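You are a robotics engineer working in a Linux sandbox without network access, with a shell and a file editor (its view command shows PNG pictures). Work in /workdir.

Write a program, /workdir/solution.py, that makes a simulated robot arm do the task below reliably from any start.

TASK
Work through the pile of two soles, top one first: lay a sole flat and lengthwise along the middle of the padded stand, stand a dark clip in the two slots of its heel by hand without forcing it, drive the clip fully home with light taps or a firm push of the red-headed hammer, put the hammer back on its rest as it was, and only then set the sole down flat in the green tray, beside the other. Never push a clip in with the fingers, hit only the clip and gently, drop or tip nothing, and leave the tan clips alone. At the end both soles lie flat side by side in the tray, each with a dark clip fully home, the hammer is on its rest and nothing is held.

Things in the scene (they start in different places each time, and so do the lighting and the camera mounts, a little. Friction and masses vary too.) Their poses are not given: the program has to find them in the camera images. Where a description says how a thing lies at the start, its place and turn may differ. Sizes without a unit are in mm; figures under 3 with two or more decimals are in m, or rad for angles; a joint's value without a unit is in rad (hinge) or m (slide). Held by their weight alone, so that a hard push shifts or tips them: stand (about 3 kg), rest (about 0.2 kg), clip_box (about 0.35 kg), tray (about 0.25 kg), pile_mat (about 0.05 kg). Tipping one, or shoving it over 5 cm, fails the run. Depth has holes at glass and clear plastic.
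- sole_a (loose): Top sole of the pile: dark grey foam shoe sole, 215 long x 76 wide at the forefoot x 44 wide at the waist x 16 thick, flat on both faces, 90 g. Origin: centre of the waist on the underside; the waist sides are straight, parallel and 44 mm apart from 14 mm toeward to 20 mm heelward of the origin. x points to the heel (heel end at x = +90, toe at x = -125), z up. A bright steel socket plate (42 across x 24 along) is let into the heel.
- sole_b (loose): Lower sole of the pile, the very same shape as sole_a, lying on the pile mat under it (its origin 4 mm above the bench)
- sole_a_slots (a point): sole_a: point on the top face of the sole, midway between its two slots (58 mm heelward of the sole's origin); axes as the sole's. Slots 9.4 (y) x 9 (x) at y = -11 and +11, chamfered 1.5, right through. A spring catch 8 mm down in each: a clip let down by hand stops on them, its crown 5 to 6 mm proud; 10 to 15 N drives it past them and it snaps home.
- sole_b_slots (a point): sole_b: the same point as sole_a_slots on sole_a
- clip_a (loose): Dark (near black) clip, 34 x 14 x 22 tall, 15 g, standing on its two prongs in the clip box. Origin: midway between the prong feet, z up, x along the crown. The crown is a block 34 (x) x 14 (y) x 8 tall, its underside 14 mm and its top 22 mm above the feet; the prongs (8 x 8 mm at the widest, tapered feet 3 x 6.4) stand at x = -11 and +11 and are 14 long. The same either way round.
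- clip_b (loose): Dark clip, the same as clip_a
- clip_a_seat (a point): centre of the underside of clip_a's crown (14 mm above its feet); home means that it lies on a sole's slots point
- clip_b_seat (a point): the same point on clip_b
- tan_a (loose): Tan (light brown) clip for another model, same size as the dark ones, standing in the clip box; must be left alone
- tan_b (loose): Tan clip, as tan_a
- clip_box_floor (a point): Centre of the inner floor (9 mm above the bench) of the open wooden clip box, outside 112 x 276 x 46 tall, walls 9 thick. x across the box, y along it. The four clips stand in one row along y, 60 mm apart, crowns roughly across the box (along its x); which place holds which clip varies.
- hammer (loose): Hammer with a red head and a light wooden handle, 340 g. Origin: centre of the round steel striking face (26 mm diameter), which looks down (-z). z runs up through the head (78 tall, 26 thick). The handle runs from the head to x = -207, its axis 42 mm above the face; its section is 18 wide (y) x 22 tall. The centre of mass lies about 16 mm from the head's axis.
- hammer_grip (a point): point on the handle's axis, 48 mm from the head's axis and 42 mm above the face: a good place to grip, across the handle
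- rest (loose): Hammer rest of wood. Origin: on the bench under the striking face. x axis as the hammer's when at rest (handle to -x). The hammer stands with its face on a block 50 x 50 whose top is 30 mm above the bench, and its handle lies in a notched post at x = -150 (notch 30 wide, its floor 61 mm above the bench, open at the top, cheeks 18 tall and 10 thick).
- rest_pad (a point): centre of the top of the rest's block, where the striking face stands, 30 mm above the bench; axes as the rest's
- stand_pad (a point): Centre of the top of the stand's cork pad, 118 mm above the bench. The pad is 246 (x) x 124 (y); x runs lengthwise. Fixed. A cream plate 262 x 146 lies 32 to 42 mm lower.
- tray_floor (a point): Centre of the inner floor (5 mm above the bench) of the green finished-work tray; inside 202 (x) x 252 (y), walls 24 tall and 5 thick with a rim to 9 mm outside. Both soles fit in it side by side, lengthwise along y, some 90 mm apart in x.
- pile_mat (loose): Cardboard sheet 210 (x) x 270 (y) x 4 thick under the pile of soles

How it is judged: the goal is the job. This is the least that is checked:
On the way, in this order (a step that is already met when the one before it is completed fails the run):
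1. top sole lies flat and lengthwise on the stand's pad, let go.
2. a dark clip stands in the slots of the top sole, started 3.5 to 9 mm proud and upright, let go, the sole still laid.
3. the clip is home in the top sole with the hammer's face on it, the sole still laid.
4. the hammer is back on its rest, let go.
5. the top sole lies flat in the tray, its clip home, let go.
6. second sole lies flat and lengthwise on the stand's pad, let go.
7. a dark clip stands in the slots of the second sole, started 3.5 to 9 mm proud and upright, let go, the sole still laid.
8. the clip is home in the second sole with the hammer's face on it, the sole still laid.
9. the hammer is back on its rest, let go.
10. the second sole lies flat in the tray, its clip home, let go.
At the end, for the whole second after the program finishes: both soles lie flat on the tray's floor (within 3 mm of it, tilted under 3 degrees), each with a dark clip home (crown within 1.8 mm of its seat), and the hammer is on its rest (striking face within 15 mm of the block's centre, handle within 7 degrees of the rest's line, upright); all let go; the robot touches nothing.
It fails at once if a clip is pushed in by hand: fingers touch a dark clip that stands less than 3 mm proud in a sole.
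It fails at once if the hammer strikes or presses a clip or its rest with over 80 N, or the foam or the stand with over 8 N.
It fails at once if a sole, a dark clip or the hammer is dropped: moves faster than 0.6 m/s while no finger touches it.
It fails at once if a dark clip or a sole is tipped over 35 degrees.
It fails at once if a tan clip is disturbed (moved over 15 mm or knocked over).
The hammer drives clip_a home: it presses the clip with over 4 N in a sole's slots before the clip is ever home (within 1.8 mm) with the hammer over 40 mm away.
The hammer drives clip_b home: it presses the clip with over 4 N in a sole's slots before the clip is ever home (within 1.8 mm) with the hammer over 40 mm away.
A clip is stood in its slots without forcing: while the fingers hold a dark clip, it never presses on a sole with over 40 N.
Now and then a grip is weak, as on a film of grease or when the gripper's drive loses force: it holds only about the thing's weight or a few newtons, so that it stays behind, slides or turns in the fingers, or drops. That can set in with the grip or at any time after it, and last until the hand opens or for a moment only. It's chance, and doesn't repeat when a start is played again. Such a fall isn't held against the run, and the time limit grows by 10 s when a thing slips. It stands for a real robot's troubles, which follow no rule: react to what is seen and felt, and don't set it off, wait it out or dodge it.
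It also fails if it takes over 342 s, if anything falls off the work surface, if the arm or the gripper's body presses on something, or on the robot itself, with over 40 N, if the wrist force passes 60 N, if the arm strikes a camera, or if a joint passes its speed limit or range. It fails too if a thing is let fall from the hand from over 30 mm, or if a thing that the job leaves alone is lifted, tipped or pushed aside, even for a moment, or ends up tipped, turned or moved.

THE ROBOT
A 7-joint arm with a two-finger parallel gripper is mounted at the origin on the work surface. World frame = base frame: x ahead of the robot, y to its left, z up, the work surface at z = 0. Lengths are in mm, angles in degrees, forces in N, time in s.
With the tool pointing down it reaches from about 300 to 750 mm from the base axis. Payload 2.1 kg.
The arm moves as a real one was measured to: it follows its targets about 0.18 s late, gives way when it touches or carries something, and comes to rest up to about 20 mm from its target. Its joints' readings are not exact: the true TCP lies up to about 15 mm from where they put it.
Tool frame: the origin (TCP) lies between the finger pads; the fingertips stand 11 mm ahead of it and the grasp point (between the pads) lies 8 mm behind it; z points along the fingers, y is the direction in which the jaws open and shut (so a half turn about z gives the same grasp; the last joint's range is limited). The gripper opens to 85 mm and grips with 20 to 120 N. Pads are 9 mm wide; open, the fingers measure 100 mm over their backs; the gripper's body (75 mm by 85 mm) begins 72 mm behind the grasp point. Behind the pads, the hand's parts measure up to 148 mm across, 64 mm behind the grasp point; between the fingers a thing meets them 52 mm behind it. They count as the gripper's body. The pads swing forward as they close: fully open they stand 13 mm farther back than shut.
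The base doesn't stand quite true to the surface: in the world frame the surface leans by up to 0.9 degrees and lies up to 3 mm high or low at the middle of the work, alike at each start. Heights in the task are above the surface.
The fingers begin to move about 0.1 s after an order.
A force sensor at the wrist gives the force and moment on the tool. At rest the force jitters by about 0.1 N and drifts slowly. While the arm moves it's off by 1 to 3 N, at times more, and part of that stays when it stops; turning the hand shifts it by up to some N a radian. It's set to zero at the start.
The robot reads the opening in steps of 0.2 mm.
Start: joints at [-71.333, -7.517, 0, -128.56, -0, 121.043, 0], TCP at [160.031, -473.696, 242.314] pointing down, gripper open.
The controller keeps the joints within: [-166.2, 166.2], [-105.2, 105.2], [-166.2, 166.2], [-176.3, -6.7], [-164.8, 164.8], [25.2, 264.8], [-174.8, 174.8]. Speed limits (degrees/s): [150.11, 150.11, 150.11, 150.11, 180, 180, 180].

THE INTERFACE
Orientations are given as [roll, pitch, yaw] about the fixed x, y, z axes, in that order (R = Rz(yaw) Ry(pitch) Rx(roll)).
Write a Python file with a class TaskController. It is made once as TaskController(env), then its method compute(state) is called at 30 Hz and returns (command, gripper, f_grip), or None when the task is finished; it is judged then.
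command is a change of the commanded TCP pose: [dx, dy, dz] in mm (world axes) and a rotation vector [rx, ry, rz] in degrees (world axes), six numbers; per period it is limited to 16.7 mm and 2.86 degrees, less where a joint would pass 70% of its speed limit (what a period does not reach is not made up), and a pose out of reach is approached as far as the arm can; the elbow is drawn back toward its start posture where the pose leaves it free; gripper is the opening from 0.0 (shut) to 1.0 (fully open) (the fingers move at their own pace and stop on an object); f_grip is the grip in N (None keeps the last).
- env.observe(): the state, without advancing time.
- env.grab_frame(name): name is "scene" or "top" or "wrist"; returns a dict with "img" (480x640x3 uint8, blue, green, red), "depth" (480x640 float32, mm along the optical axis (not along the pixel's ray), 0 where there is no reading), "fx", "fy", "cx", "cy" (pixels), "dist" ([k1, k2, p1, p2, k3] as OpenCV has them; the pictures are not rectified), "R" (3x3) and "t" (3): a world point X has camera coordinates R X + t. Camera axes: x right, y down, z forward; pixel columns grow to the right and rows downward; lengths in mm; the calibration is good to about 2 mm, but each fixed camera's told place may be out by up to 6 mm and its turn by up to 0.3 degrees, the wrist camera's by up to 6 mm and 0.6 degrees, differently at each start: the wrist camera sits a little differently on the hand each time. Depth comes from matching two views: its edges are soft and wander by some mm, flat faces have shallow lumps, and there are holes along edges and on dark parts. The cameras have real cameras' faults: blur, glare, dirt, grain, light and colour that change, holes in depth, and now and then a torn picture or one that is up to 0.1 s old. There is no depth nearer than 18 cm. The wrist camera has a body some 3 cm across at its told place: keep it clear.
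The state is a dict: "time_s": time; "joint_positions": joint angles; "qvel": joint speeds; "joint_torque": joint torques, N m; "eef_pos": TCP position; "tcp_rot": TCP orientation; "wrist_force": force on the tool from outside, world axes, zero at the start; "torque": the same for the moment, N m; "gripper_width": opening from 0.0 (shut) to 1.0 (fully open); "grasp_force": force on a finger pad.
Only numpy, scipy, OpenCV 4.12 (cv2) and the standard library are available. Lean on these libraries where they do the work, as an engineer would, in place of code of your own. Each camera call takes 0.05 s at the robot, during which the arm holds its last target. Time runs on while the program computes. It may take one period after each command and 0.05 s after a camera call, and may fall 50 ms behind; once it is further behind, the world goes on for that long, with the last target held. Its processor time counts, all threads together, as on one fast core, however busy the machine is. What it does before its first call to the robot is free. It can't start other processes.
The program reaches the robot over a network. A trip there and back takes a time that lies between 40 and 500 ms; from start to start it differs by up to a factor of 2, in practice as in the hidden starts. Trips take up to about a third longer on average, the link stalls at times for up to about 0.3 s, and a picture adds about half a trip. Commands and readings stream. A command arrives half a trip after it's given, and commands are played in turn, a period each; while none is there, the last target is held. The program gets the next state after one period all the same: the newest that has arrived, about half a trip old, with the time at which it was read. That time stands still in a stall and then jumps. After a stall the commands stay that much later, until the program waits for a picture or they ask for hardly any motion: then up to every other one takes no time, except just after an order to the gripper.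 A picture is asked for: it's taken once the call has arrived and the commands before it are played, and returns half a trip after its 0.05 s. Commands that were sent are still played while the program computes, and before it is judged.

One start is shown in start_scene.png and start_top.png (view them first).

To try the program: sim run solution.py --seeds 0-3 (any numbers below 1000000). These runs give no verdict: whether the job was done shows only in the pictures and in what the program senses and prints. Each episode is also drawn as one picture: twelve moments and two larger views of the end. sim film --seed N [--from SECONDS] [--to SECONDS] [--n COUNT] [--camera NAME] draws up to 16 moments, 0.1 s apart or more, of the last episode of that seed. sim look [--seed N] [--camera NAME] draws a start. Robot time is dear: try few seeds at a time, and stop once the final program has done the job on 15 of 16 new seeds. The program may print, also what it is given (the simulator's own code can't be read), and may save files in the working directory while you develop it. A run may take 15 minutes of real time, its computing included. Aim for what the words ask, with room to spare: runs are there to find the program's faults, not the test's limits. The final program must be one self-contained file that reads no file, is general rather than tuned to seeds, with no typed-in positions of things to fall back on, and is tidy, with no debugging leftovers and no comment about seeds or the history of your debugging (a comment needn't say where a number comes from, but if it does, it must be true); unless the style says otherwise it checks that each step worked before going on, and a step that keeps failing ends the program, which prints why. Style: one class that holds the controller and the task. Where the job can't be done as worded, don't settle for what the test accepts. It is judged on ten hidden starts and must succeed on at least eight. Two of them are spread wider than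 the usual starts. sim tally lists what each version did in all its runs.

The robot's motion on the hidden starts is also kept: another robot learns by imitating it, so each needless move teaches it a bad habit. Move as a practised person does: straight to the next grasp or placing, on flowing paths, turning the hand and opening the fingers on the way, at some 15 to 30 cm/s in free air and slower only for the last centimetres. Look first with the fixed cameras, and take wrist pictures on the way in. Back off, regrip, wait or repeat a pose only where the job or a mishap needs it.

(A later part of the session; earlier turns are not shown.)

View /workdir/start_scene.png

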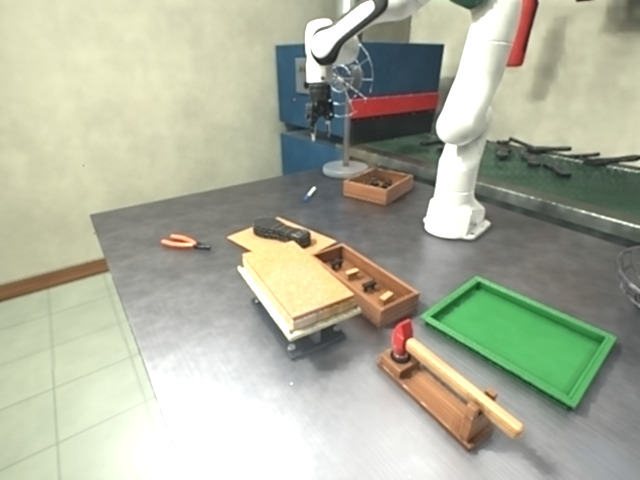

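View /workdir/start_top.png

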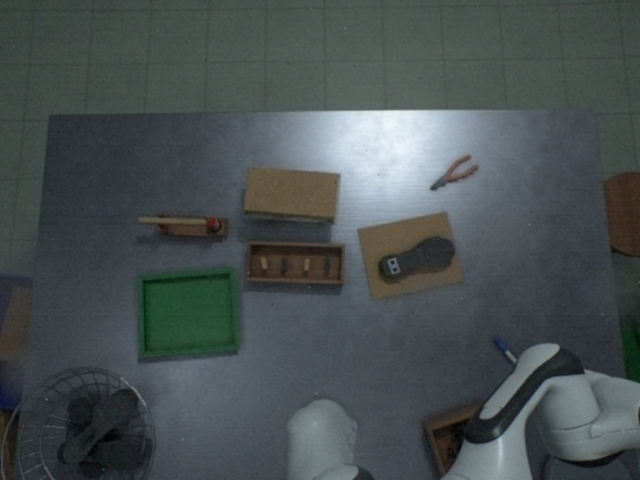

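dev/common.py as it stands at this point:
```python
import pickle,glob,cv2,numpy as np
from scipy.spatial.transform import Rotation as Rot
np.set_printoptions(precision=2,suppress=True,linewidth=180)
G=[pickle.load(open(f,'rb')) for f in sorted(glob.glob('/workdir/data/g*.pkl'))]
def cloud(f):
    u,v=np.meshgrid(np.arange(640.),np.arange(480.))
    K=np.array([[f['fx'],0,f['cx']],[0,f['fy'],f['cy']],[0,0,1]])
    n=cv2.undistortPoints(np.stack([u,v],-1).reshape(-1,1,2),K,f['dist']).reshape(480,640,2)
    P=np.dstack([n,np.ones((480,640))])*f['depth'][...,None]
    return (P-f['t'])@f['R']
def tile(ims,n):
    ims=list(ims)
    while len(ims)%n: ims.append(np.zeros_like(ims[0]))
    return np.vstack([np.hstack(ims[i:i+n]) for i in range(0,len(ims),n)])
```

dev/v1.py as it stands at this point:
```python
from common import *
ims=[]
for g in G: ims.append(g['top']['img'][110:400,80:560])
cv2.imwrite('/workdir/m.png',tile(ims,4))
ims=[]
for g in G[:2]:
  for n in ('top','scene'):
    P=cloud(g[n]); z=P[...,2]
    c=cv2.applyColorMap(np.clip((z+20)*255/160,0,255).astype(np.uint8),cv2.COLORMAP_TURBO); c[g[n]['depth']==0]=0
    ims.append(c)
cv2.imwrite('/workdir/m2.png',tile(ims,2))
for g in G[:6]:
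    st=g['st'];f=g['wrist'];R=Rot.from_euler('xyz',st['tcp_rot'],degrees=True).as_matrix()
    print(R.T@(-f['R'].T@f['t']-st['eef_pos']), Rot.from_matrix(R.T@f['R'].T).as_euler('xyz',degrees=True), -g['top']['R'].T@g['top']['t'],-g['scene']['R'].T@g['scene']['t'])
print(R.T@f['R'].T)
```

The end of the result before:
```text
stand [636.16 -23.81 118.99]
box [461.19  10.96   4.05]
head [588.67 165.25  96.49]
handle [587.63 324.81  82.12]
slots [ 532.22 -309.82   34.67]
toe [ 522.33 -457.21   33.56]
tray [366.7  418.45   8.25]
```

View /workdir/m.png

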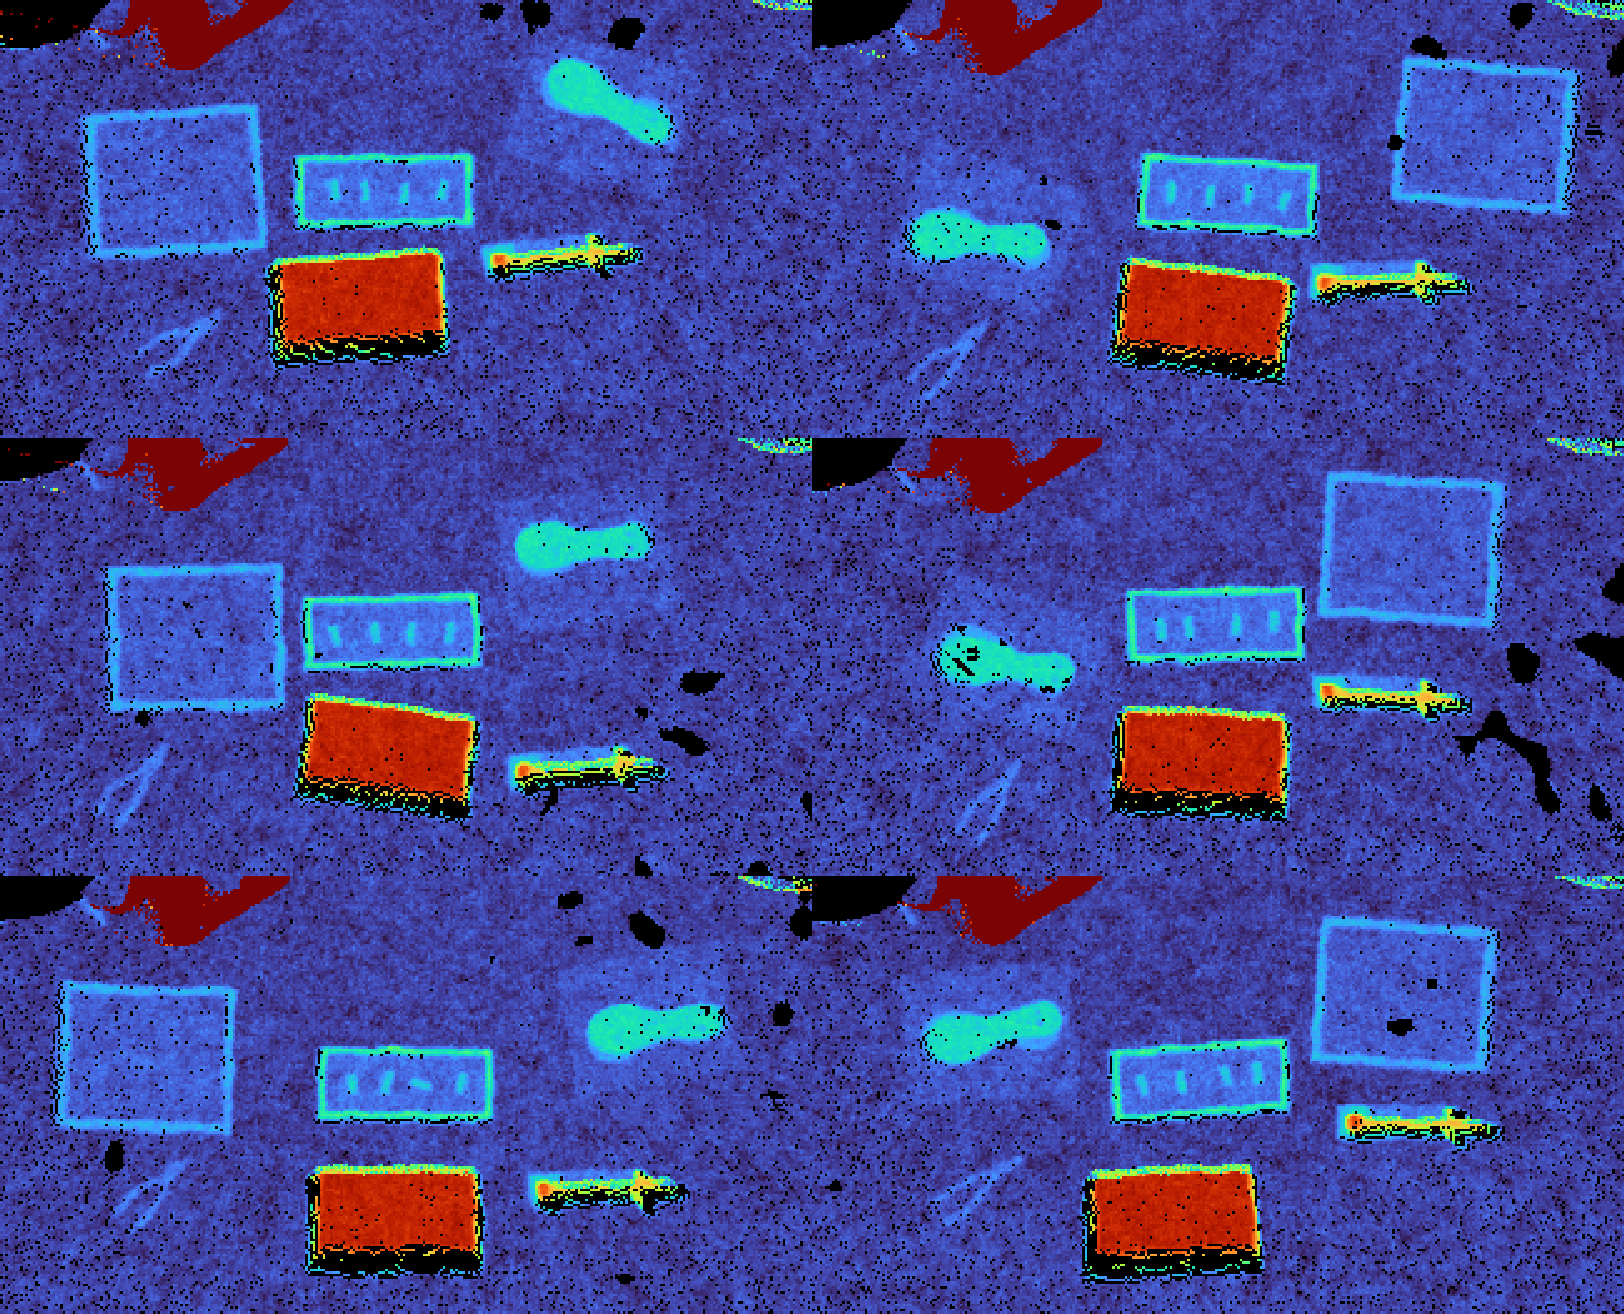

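```bash
cd /workdir; cat > dev/explore.py <<'E'
import pickle, time, numpy as np
from scipy.spatial.transform import Rotation as Rot
def down(y): return Rot.from_euler('xyz',[180,0,y],degrees=True)
class TaskController:
    def __init__(s, env):
        s.env=env; s.g=None; s.log=[]; s.fr=[]; s.grip=1.0
    def compute(s, st):
        s.st=st
        if s.g is None:
            s.p=st['eef_pos'].copy(); s.R=Rot.from_euler('xyz',st['tcp_rot'],degrees=True); s.g=s.run()
        try: p,R=next(s.g)
        except StopIteration:
            pickle.dump((s.log,s.fr),open('/workdir/data/ex0.pkl','wb')); return None
        c=np.r_[p-s.p,(R*s.R.inv()).as_rotvec(degrees=True)]; s.p=np.array(p,float); s.R=R
        s.log.append((st,s.p.copy(),R.as_quat(),s.grip))
        return c,s.grip,40
    def mv(s,p,yaw,v=250,wait=1.0):
        p0,R0=s.p.copy(),s.R; p=np.array(p,float); rv=(down(yaw)*R0.inv()).as_rotvec()
        n=int(30*max(0.5,1.5*np.linalg.norm(p-p0)/v,np.degrees(np.linalg.norm(rv))*1.5/70))
        for i in range(1,n+1):
            u=i/n;u=u*u*(3-2*u); yield p0+u*(p-p0),Rot.from_rotvec(rv*u)*R0
        yield from s.wait(wait)
    def wait(s,t):
        for i in range(int(t*30)): yield s.p,s.R
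    def pic(s,tag,cams=('wrist',)):
        for c in cams:
            f=s.env.grab_frame(c); s.fr.append((tag,c,f,s.env.observe(),s.p.copy()))
    def run(s):
        s.pic('start')
        yield from s.mv([528,-368,150],-94); s.pic('pile150',('wrist','scene'))
        yield from s.mv([528,-368,90],-94); s.pic('pile90')
        s.grip=.7
        yield from s.mv([528,-368,150],0); s.pic('pile150y0')
        yield from s.mv([528,-368,150],-94); s.pic('pile150b')
        s.grip=.4
        yield from s.mv([461,11,170],-4); s.pic('box170')
        yield from s.mv([461,41,100],-4); s.pic('box100')
        s.grip=.6
        yield from s.mv([461,150,200],-50,wait=0)
        yield from s.mv([588,213,190],-90); s.pic('ham190')
        yield from s.mv([588,213,150],-90); s.pic('ham150')
        yield from s.mv([367,418,170],-93); s.pic('tray170')
        yield from s.mv([450,200,230],-93,wait=0)
        s.grip=0
        yield from s.mv([636,-24,220],-97); s.pic('stand220',('wrist','scene'))
        yield from s.mv([636,-24,160],-97); s.pic('stand160')
        f0=s.st['wrist_force'][2]
        while s.st['wrist_force'][2]-f0<10 and s.p[2]>100: yield s.p-[0,0,8/30],s.R
        yield from s.wait(1); s.pic('touch')
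        for i in range(60): yield s.p+[0,0,8/30],s.R
        yield from s.wait(.5)
        for ax in (0,1):
          for sg in (1,-1):
            for i in range(45): yield s.p+sg*np.eye(3)[ax]*6/30,s.R
            yield from s.wait(.5)
E
sim run dev/explore.py --seeds 0; cat > dev/plot.py <<'E'
import cv2,numpy as np
def plot(panels,path,W=1700,H=230):
    out=[]
    cols=[(0,0,220),(0,150,0),(220,0,0),(0,0,0),(200,0,200),(0,160,200)]
    for title,t,Y in panels:
        im=np.full((H,W,3),255,np.uint8);Y=np.asarray(Y,float).reshape(len(t),-1);t=np.asarray(t)
        lo,hi=np.nanmin(Y),np.nanmax(Y);hi+=1e-6
        X=lambda a:(60+(a-t.min())/(t.max()-t.min())*(W-70));Yy=lambda a:(H-20-(a-lo)/(hi-lo)*(H-35))
        def ticks(a,b,n):
            s=10**np.floor(np.log10((b-a)/n));s*=min([1,2,5,10],key=lambda m:abs((b-a)/(s*m)-n));return np.arange(np.ceil(a/s)*s,b,s)
        for v in ticks(lo,hi,6):
            cv2.line(im,(60,int(Yy(v))),(W,int(Yy(v))),(220,220,220));cv2.putText(im,f'{v:.4g}',(2,int(Yy(v))+4),0,.4,(0,0,0))
        for v in ticks(t.min(),t.max(),25):
            cv2.line(im,(int(X(v)),0),(int(X(v)),H-20),(220,220,220));cv2.putText(im,f'{v:.4g}',(int(X(v))-8,H-5),0,.4,(0,0,0))
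        for k in range(Y.shape[1]): cv2.polylines(im,[np.c_[X(t),Yy(Y[:,k])].astype(np.int32)],False,cols[k],1,cv2.LINE_AA)
        cv2.putText(im,title,(70,14),0,.5,(0,0,0));out.append(im)
    cv2.imwrite(path,np.vstack(out))
E
cd dev; cat > v4.py <<'E'
from common import *;from plot import plot
log,fr=pickle.load(open('/workdir/data/ex0.pkl','rb'))
t=np.array([l[0]['time_s'] for l in log]);p=np.array([l[0]['eef_pos'] for l in log]);c=np.array([l[1] for l in log]);F=np.array([l[0]['wrist_force'] for l in log])
er=np.array([(Rot.from_euler('xyz',l[0]['tcp_rot'],degrees=True)*Rot.from_quat(l[2]).inv()).as_rotvec(degrees=True) for l in log])
plot([('pos',t,p),('pos-cmd',t,np.clip(p-c,-15,15)),('rot err',t,np.clip(er,-3,3)),('F',t,F),('T',t,[l[0]['torque'] for l in log]),('grip',t,[[l[0]['gripper_width'],l[3]] for l in log])],'/workdir/m.png')
for tag,cam,f,st,cp in fr: print(tag,cam,st['time_s'],st['eef_pos'],st['eef_pos']-cp,st['tcp_rot'],st['wrist_force'])
cv2.imwrite('/workdir/m2.png',tile([f[2]['img'] for f in fr if f[1]=='wrist'][1:],3))
E
python3 v4.py
```

View /workdir/m.png

View /workdir/m2.png

```text
seed 0: ran (52.67 s)
  peaks (forces smoothed over 0.04 s; joint_speed as a share of its limit): {'wrist_N': 12.81, 'joint_speed': 0.49}
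seed 0 drawn, picture: /workdir/pics/film_21_0.png
1 run
start wrist 0.2333 [ 159.74 -472.83  241.34] [ 0.   -0.   -0.01] [-180.      0.12  -71.33] [-0.04  0.02 -0.07]
pile150 wrist 3.975 [ 524.83 -368.13  145.55] [-3.17 -0.13 -4.45] [-179.61   -0.55  -93.07] [ 0.19 -0.07 -0.01]
pile150 scene 4.2833 [ 524.77 -368.3   145.56] [-3.23 -0.3  -4.44] [-179.63   -0.59  -93.07] [ 0.18  0.06 -0.27]
pile90 wrist 6.15 [ 524.52 -368.78   82.33] [-3.48 -0.78 -7.67] [179.08  -0.08 -93.24] [ 0.36 -0.06 -0.12]
pile150y0 wrist 9.45 [ 528.85 -369.35  140.35] [ 0.85 -1.35 -9.65] [179.52  -0.26  -0.86] [-0.65 -0.2   0.09]
pile150b wrist 12.8917 [ 527.91 -370.84  141.4 ] [-0.09 -2.84 -8.6 ] [-179.94   -0.84  -92.78] [ 0.16 -0.03 -0.04]
box170 wrist 16.5667 [463.45   9.88 165.43] [ 2.45 -1.12 -4.57] [179.6    0.98  -4.83] [-0.53  0.04 -0.01]
box100 wrist 18.375 [457.02  40.79  94.43] [-3.98 -0.21 -5.57] [-179.43    0.82   -3.24] [-0.87  0.06 -0.01]
ham190 wrist 21.6167 [586.84 211.5  183.19] [-1.16 -1.5  -6.81] [-179.73    0.29  -88.96] [ 0.13  0.29 -0.1 ]
ham150 wrist 23.625 [587.04 209.91 144.81] [-0.96 -3.09 -5.19] [179.18  -0.59 -88.98] [ 0.29 -0.11 -0.08]
tray170 wrist 26.9167 [371.4  418.06 163.02] [ 4.4   0.06 -6.98] [179.54  -1.06 -91.91] [ 0.12 -0.04 -0.21]
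stand220 wrist 31.75 [634.02 -24.01 214.27] [-1.98 -0.01 -5.73] [-179.52   -0.31  -97.58] [0.1  0.21 0.02]
stand220 scene 32.225 [634.08 -23.79 214.29] [-1.92  0.21 -5.71] [-179.52   -0.27  -97.57] [ 0.15 -0.    0.04]
stand160 wrist 34.1 [634.98 -22.58 152.02] [-1.02  1.42 -7.98] [179.04   0.04 -97.54] [ 0.3  -0.11  0.  ]
touch wrist 40.675 [634.62 -22.67 135.04] [-1.38  1.33 16.64] [179.27   0.28 -96.72] [-3.93  0.2  12.04]
```

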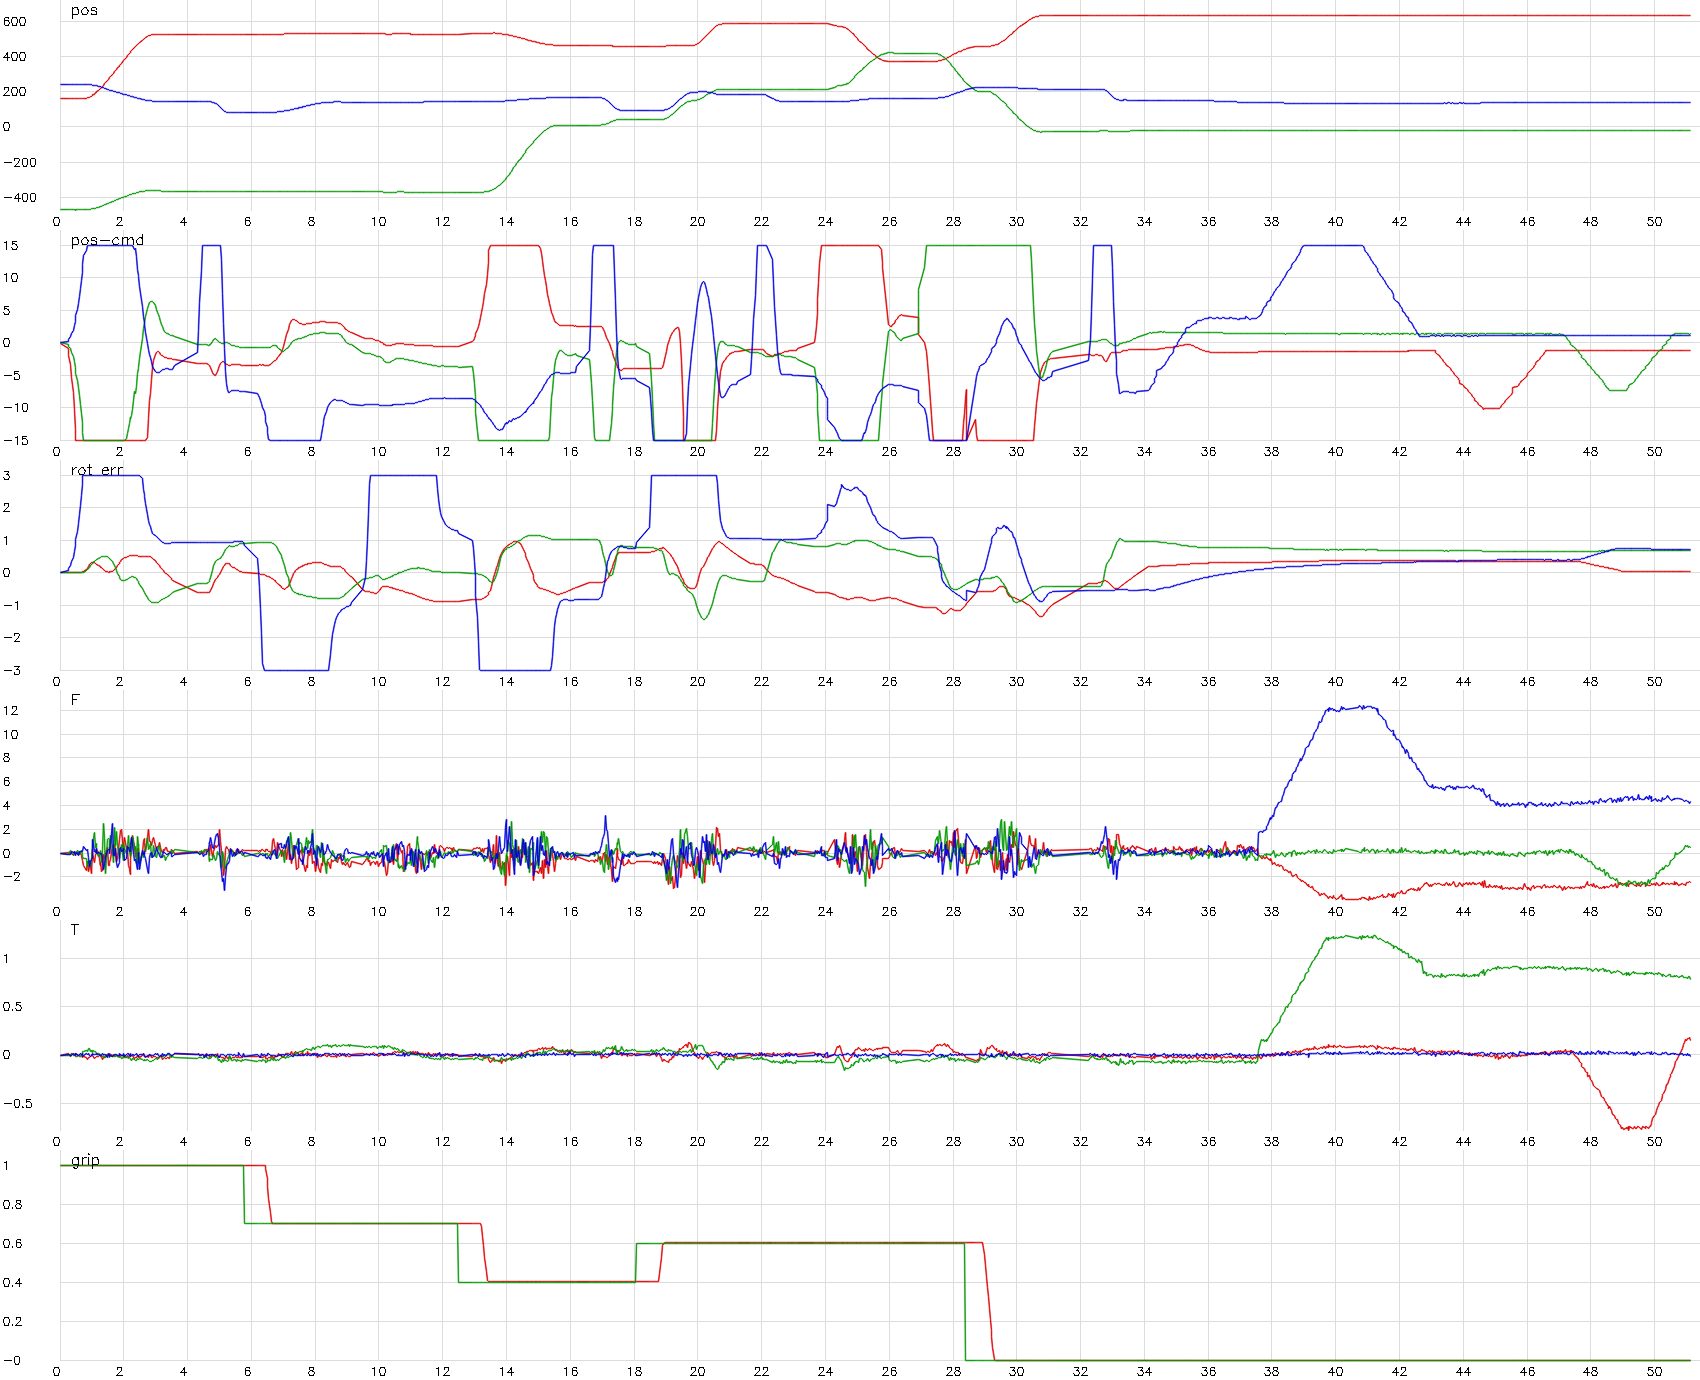

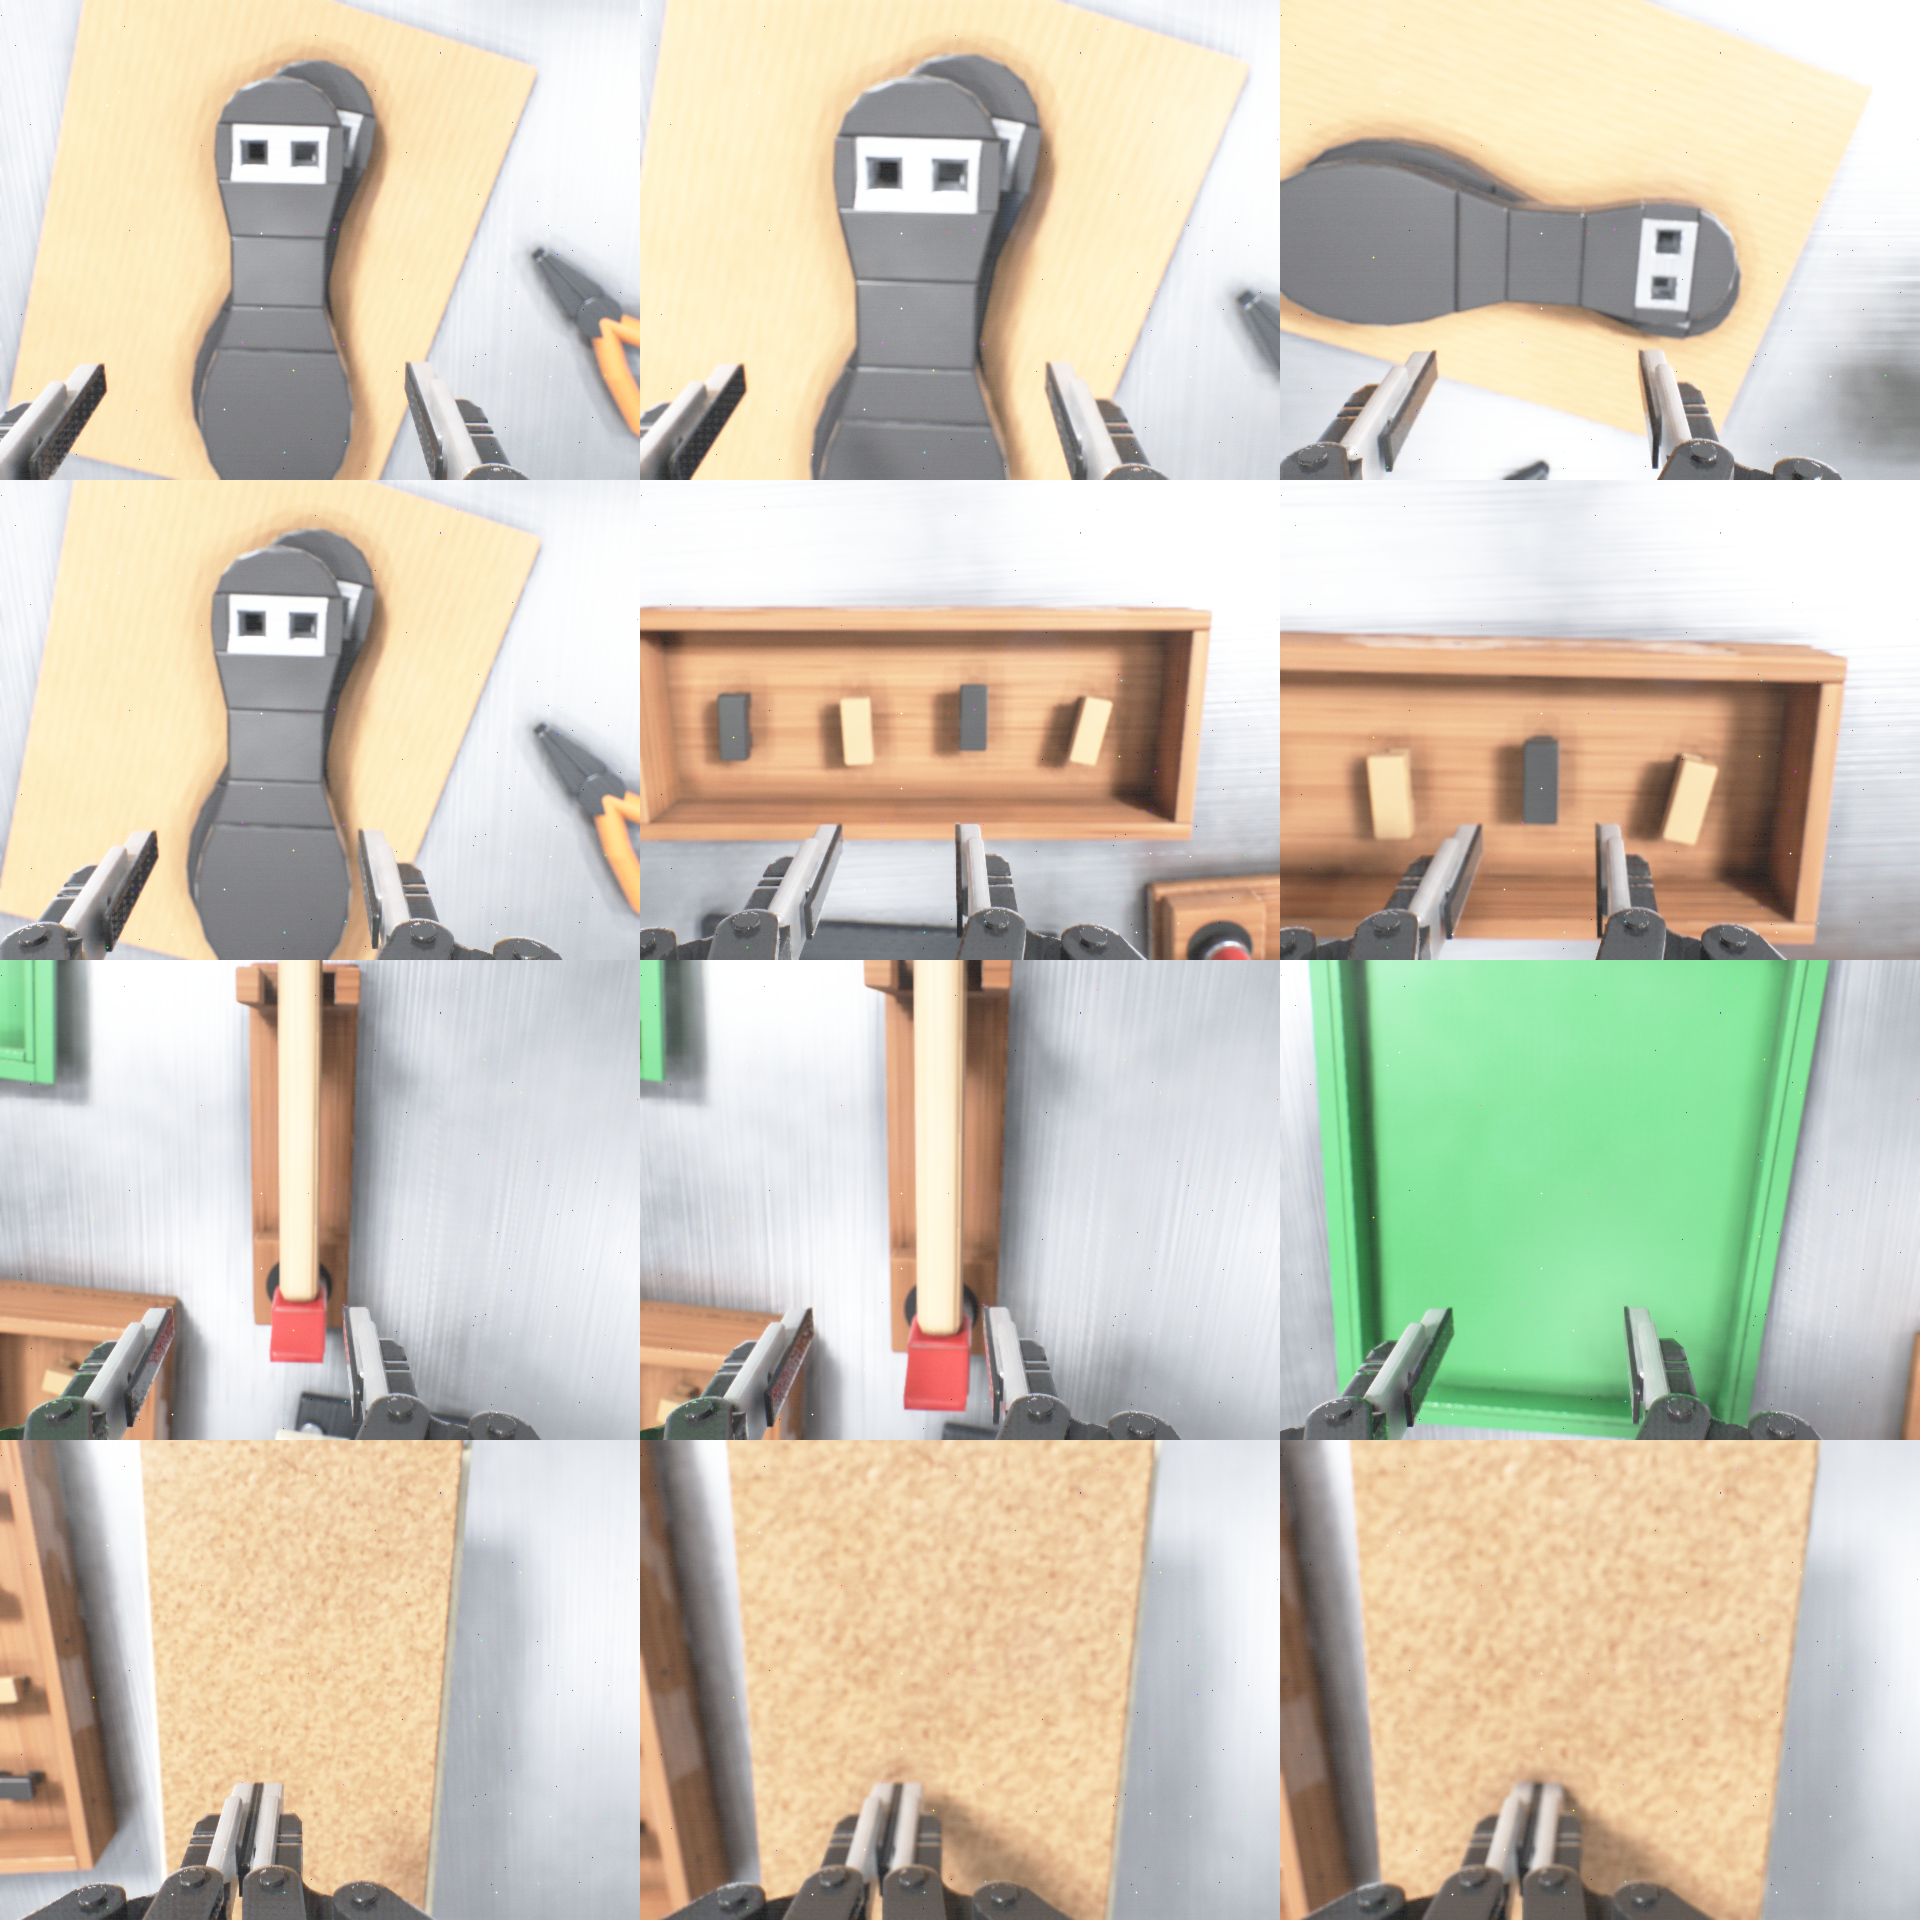

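```bash
cd /workdir/dev; cat > kin.py <<'E'
import numpy as np
from scipy.spatial.transform import Rotation as Rot
DH=[(0,333,0),(0,0,-90),(0,316,90),(82.5,0,90),(-82.5,384,-90),(0,0,90),(88,0,90)]
def fk(q,tool=np.eye(4)):
    T=np.eye(4);ax=[];o=[]
    for (a,d,al),th in zip(DH,np.radians(q)):
        ca,sa=np.cos(np.radians(al)),np.sin(np.radians(al));c,s=np.cos(th),np.sin(th)
        T=T@np.array([[c,-s,0,a],[s*ca,c*ca,-sa,-sa*d],[s*sa,c*sa,ca,ca*d],[0,0,0,1]]);ax.append(T[:3,2]);o.append(T[:3,3])
    T=T@tool;ax=np.array(ax);o=np.array(o)
    return T,np.vstack([np.cross(ax,T[:3,3]-o).T*np.pi/180,ax.T])
E
cat > v5.py <<'E'
from common import *;from plot import plot;from kin import *
log,fr=pickle.load(open('/workdir/data/ex0.pkl','rb'))
def TT(st):
    T=np.eye(4);T[:3,:3]=Rot.from_euler('xyz',st['tcp_rot'],degrees=True).as_matrix();T[:3,3]=st['eef_pos'];return T
for i in (0,300,800): tool=np.linalg.inv(fk(log[i][0]['joint_positions'])[0])@TT(log[i][0]);print(tool[:3].round(3))
q0=log[0][0]['joint_positions'].copy();q=q0.copy();QC=[]
for st,p,quat,g in log:
    for k in range(2):
        T,J=fk(q,tool);e=np.r_[p-T[:3,3],(Rot.from_quat(quat)*Rot.from_matrix(T[:3,:3]).inv()).as_rotvec(degrees=True)]
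        Ji=np.linalg.pinv(J);q=q+Ji@e+(np.eye(7)-Ji@J)@(q0-q)*0.025
    QC.append(q)
QC=np.array(QC);Q=np.array([l[0]['joint_positions'] for l in log]);t=np.array([l[0]['time_s'] for l in log])
i=np.arange(len(t))/30
plot([(f'q{j+1}',i,np.c_[np.clip(Q[:,j]-np.roll(QC[:,j],14),-2,2),np.clip(np.roll(np.gradient(QC[:,j]),14)*5,-2,2)]) for j in range(7)]+[('dt',i,np.clip(np.gradient(t),0,.2))],'/workdir/m.png',H=200)
plot([(f'q{j+1}',i,np.c_[Q[:,j],np.roll(QC[:,j],14)]) for j in range(7)],'/workdir/m2.png',H=200)
print(t[:40]); print(t[100:150])
E
python3 v5.py
```

View /workdir/m.png

View /workdir/m2.png

```text
[[  1.     0.     0.     0.  ]
 [ -0.     1.    -0.    -0.  ]
 [ -0.     0.     1.   287.43]]
[[  1.    -0.    -0.    -0.  ]
 [  0.     1.    -0.    -0.  ]
 [  0.     0.     1.   287.43]]
[[  1.     0.    -0.    -0.  ]
 [ -0.     1.     0.     0.  ]
 [  0.    -0.     1.   287.43]]
[0.   0.27 0.27 0.33 0.38 0.41 0.45 0.47 0.5  0.53 0.58 0.62 0.65 0.67 0.7  0.72 0.75 0.82 0.85 0.88 0.92 0.95 0.97 1.01 1.03 1.07 1.11 1.14 1.16 1.19 1.26 1.27 1.29 1.32 1.36
 1.41 1.44 1.49 1.52 1.56]
[3.59 4.3  4.33 4.38 4.43 4.46 4.49 4.53 4.56 4.58 4.61 4.65 4.68 4.7  4.73 4.78 4.82 4.87 4.89 4.92 4.96 4.99 5.03 5.06 5.09 5.12 5.16 5.2  5.23 5.26 5.29 5.32 5.35 5.38 5.42
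 5.46 5.5  5.53 5.55 5.58 5.61 5.63 5.69 5.72 5.75 5.78 6.19 6.22 6.26 6.3 ]
```

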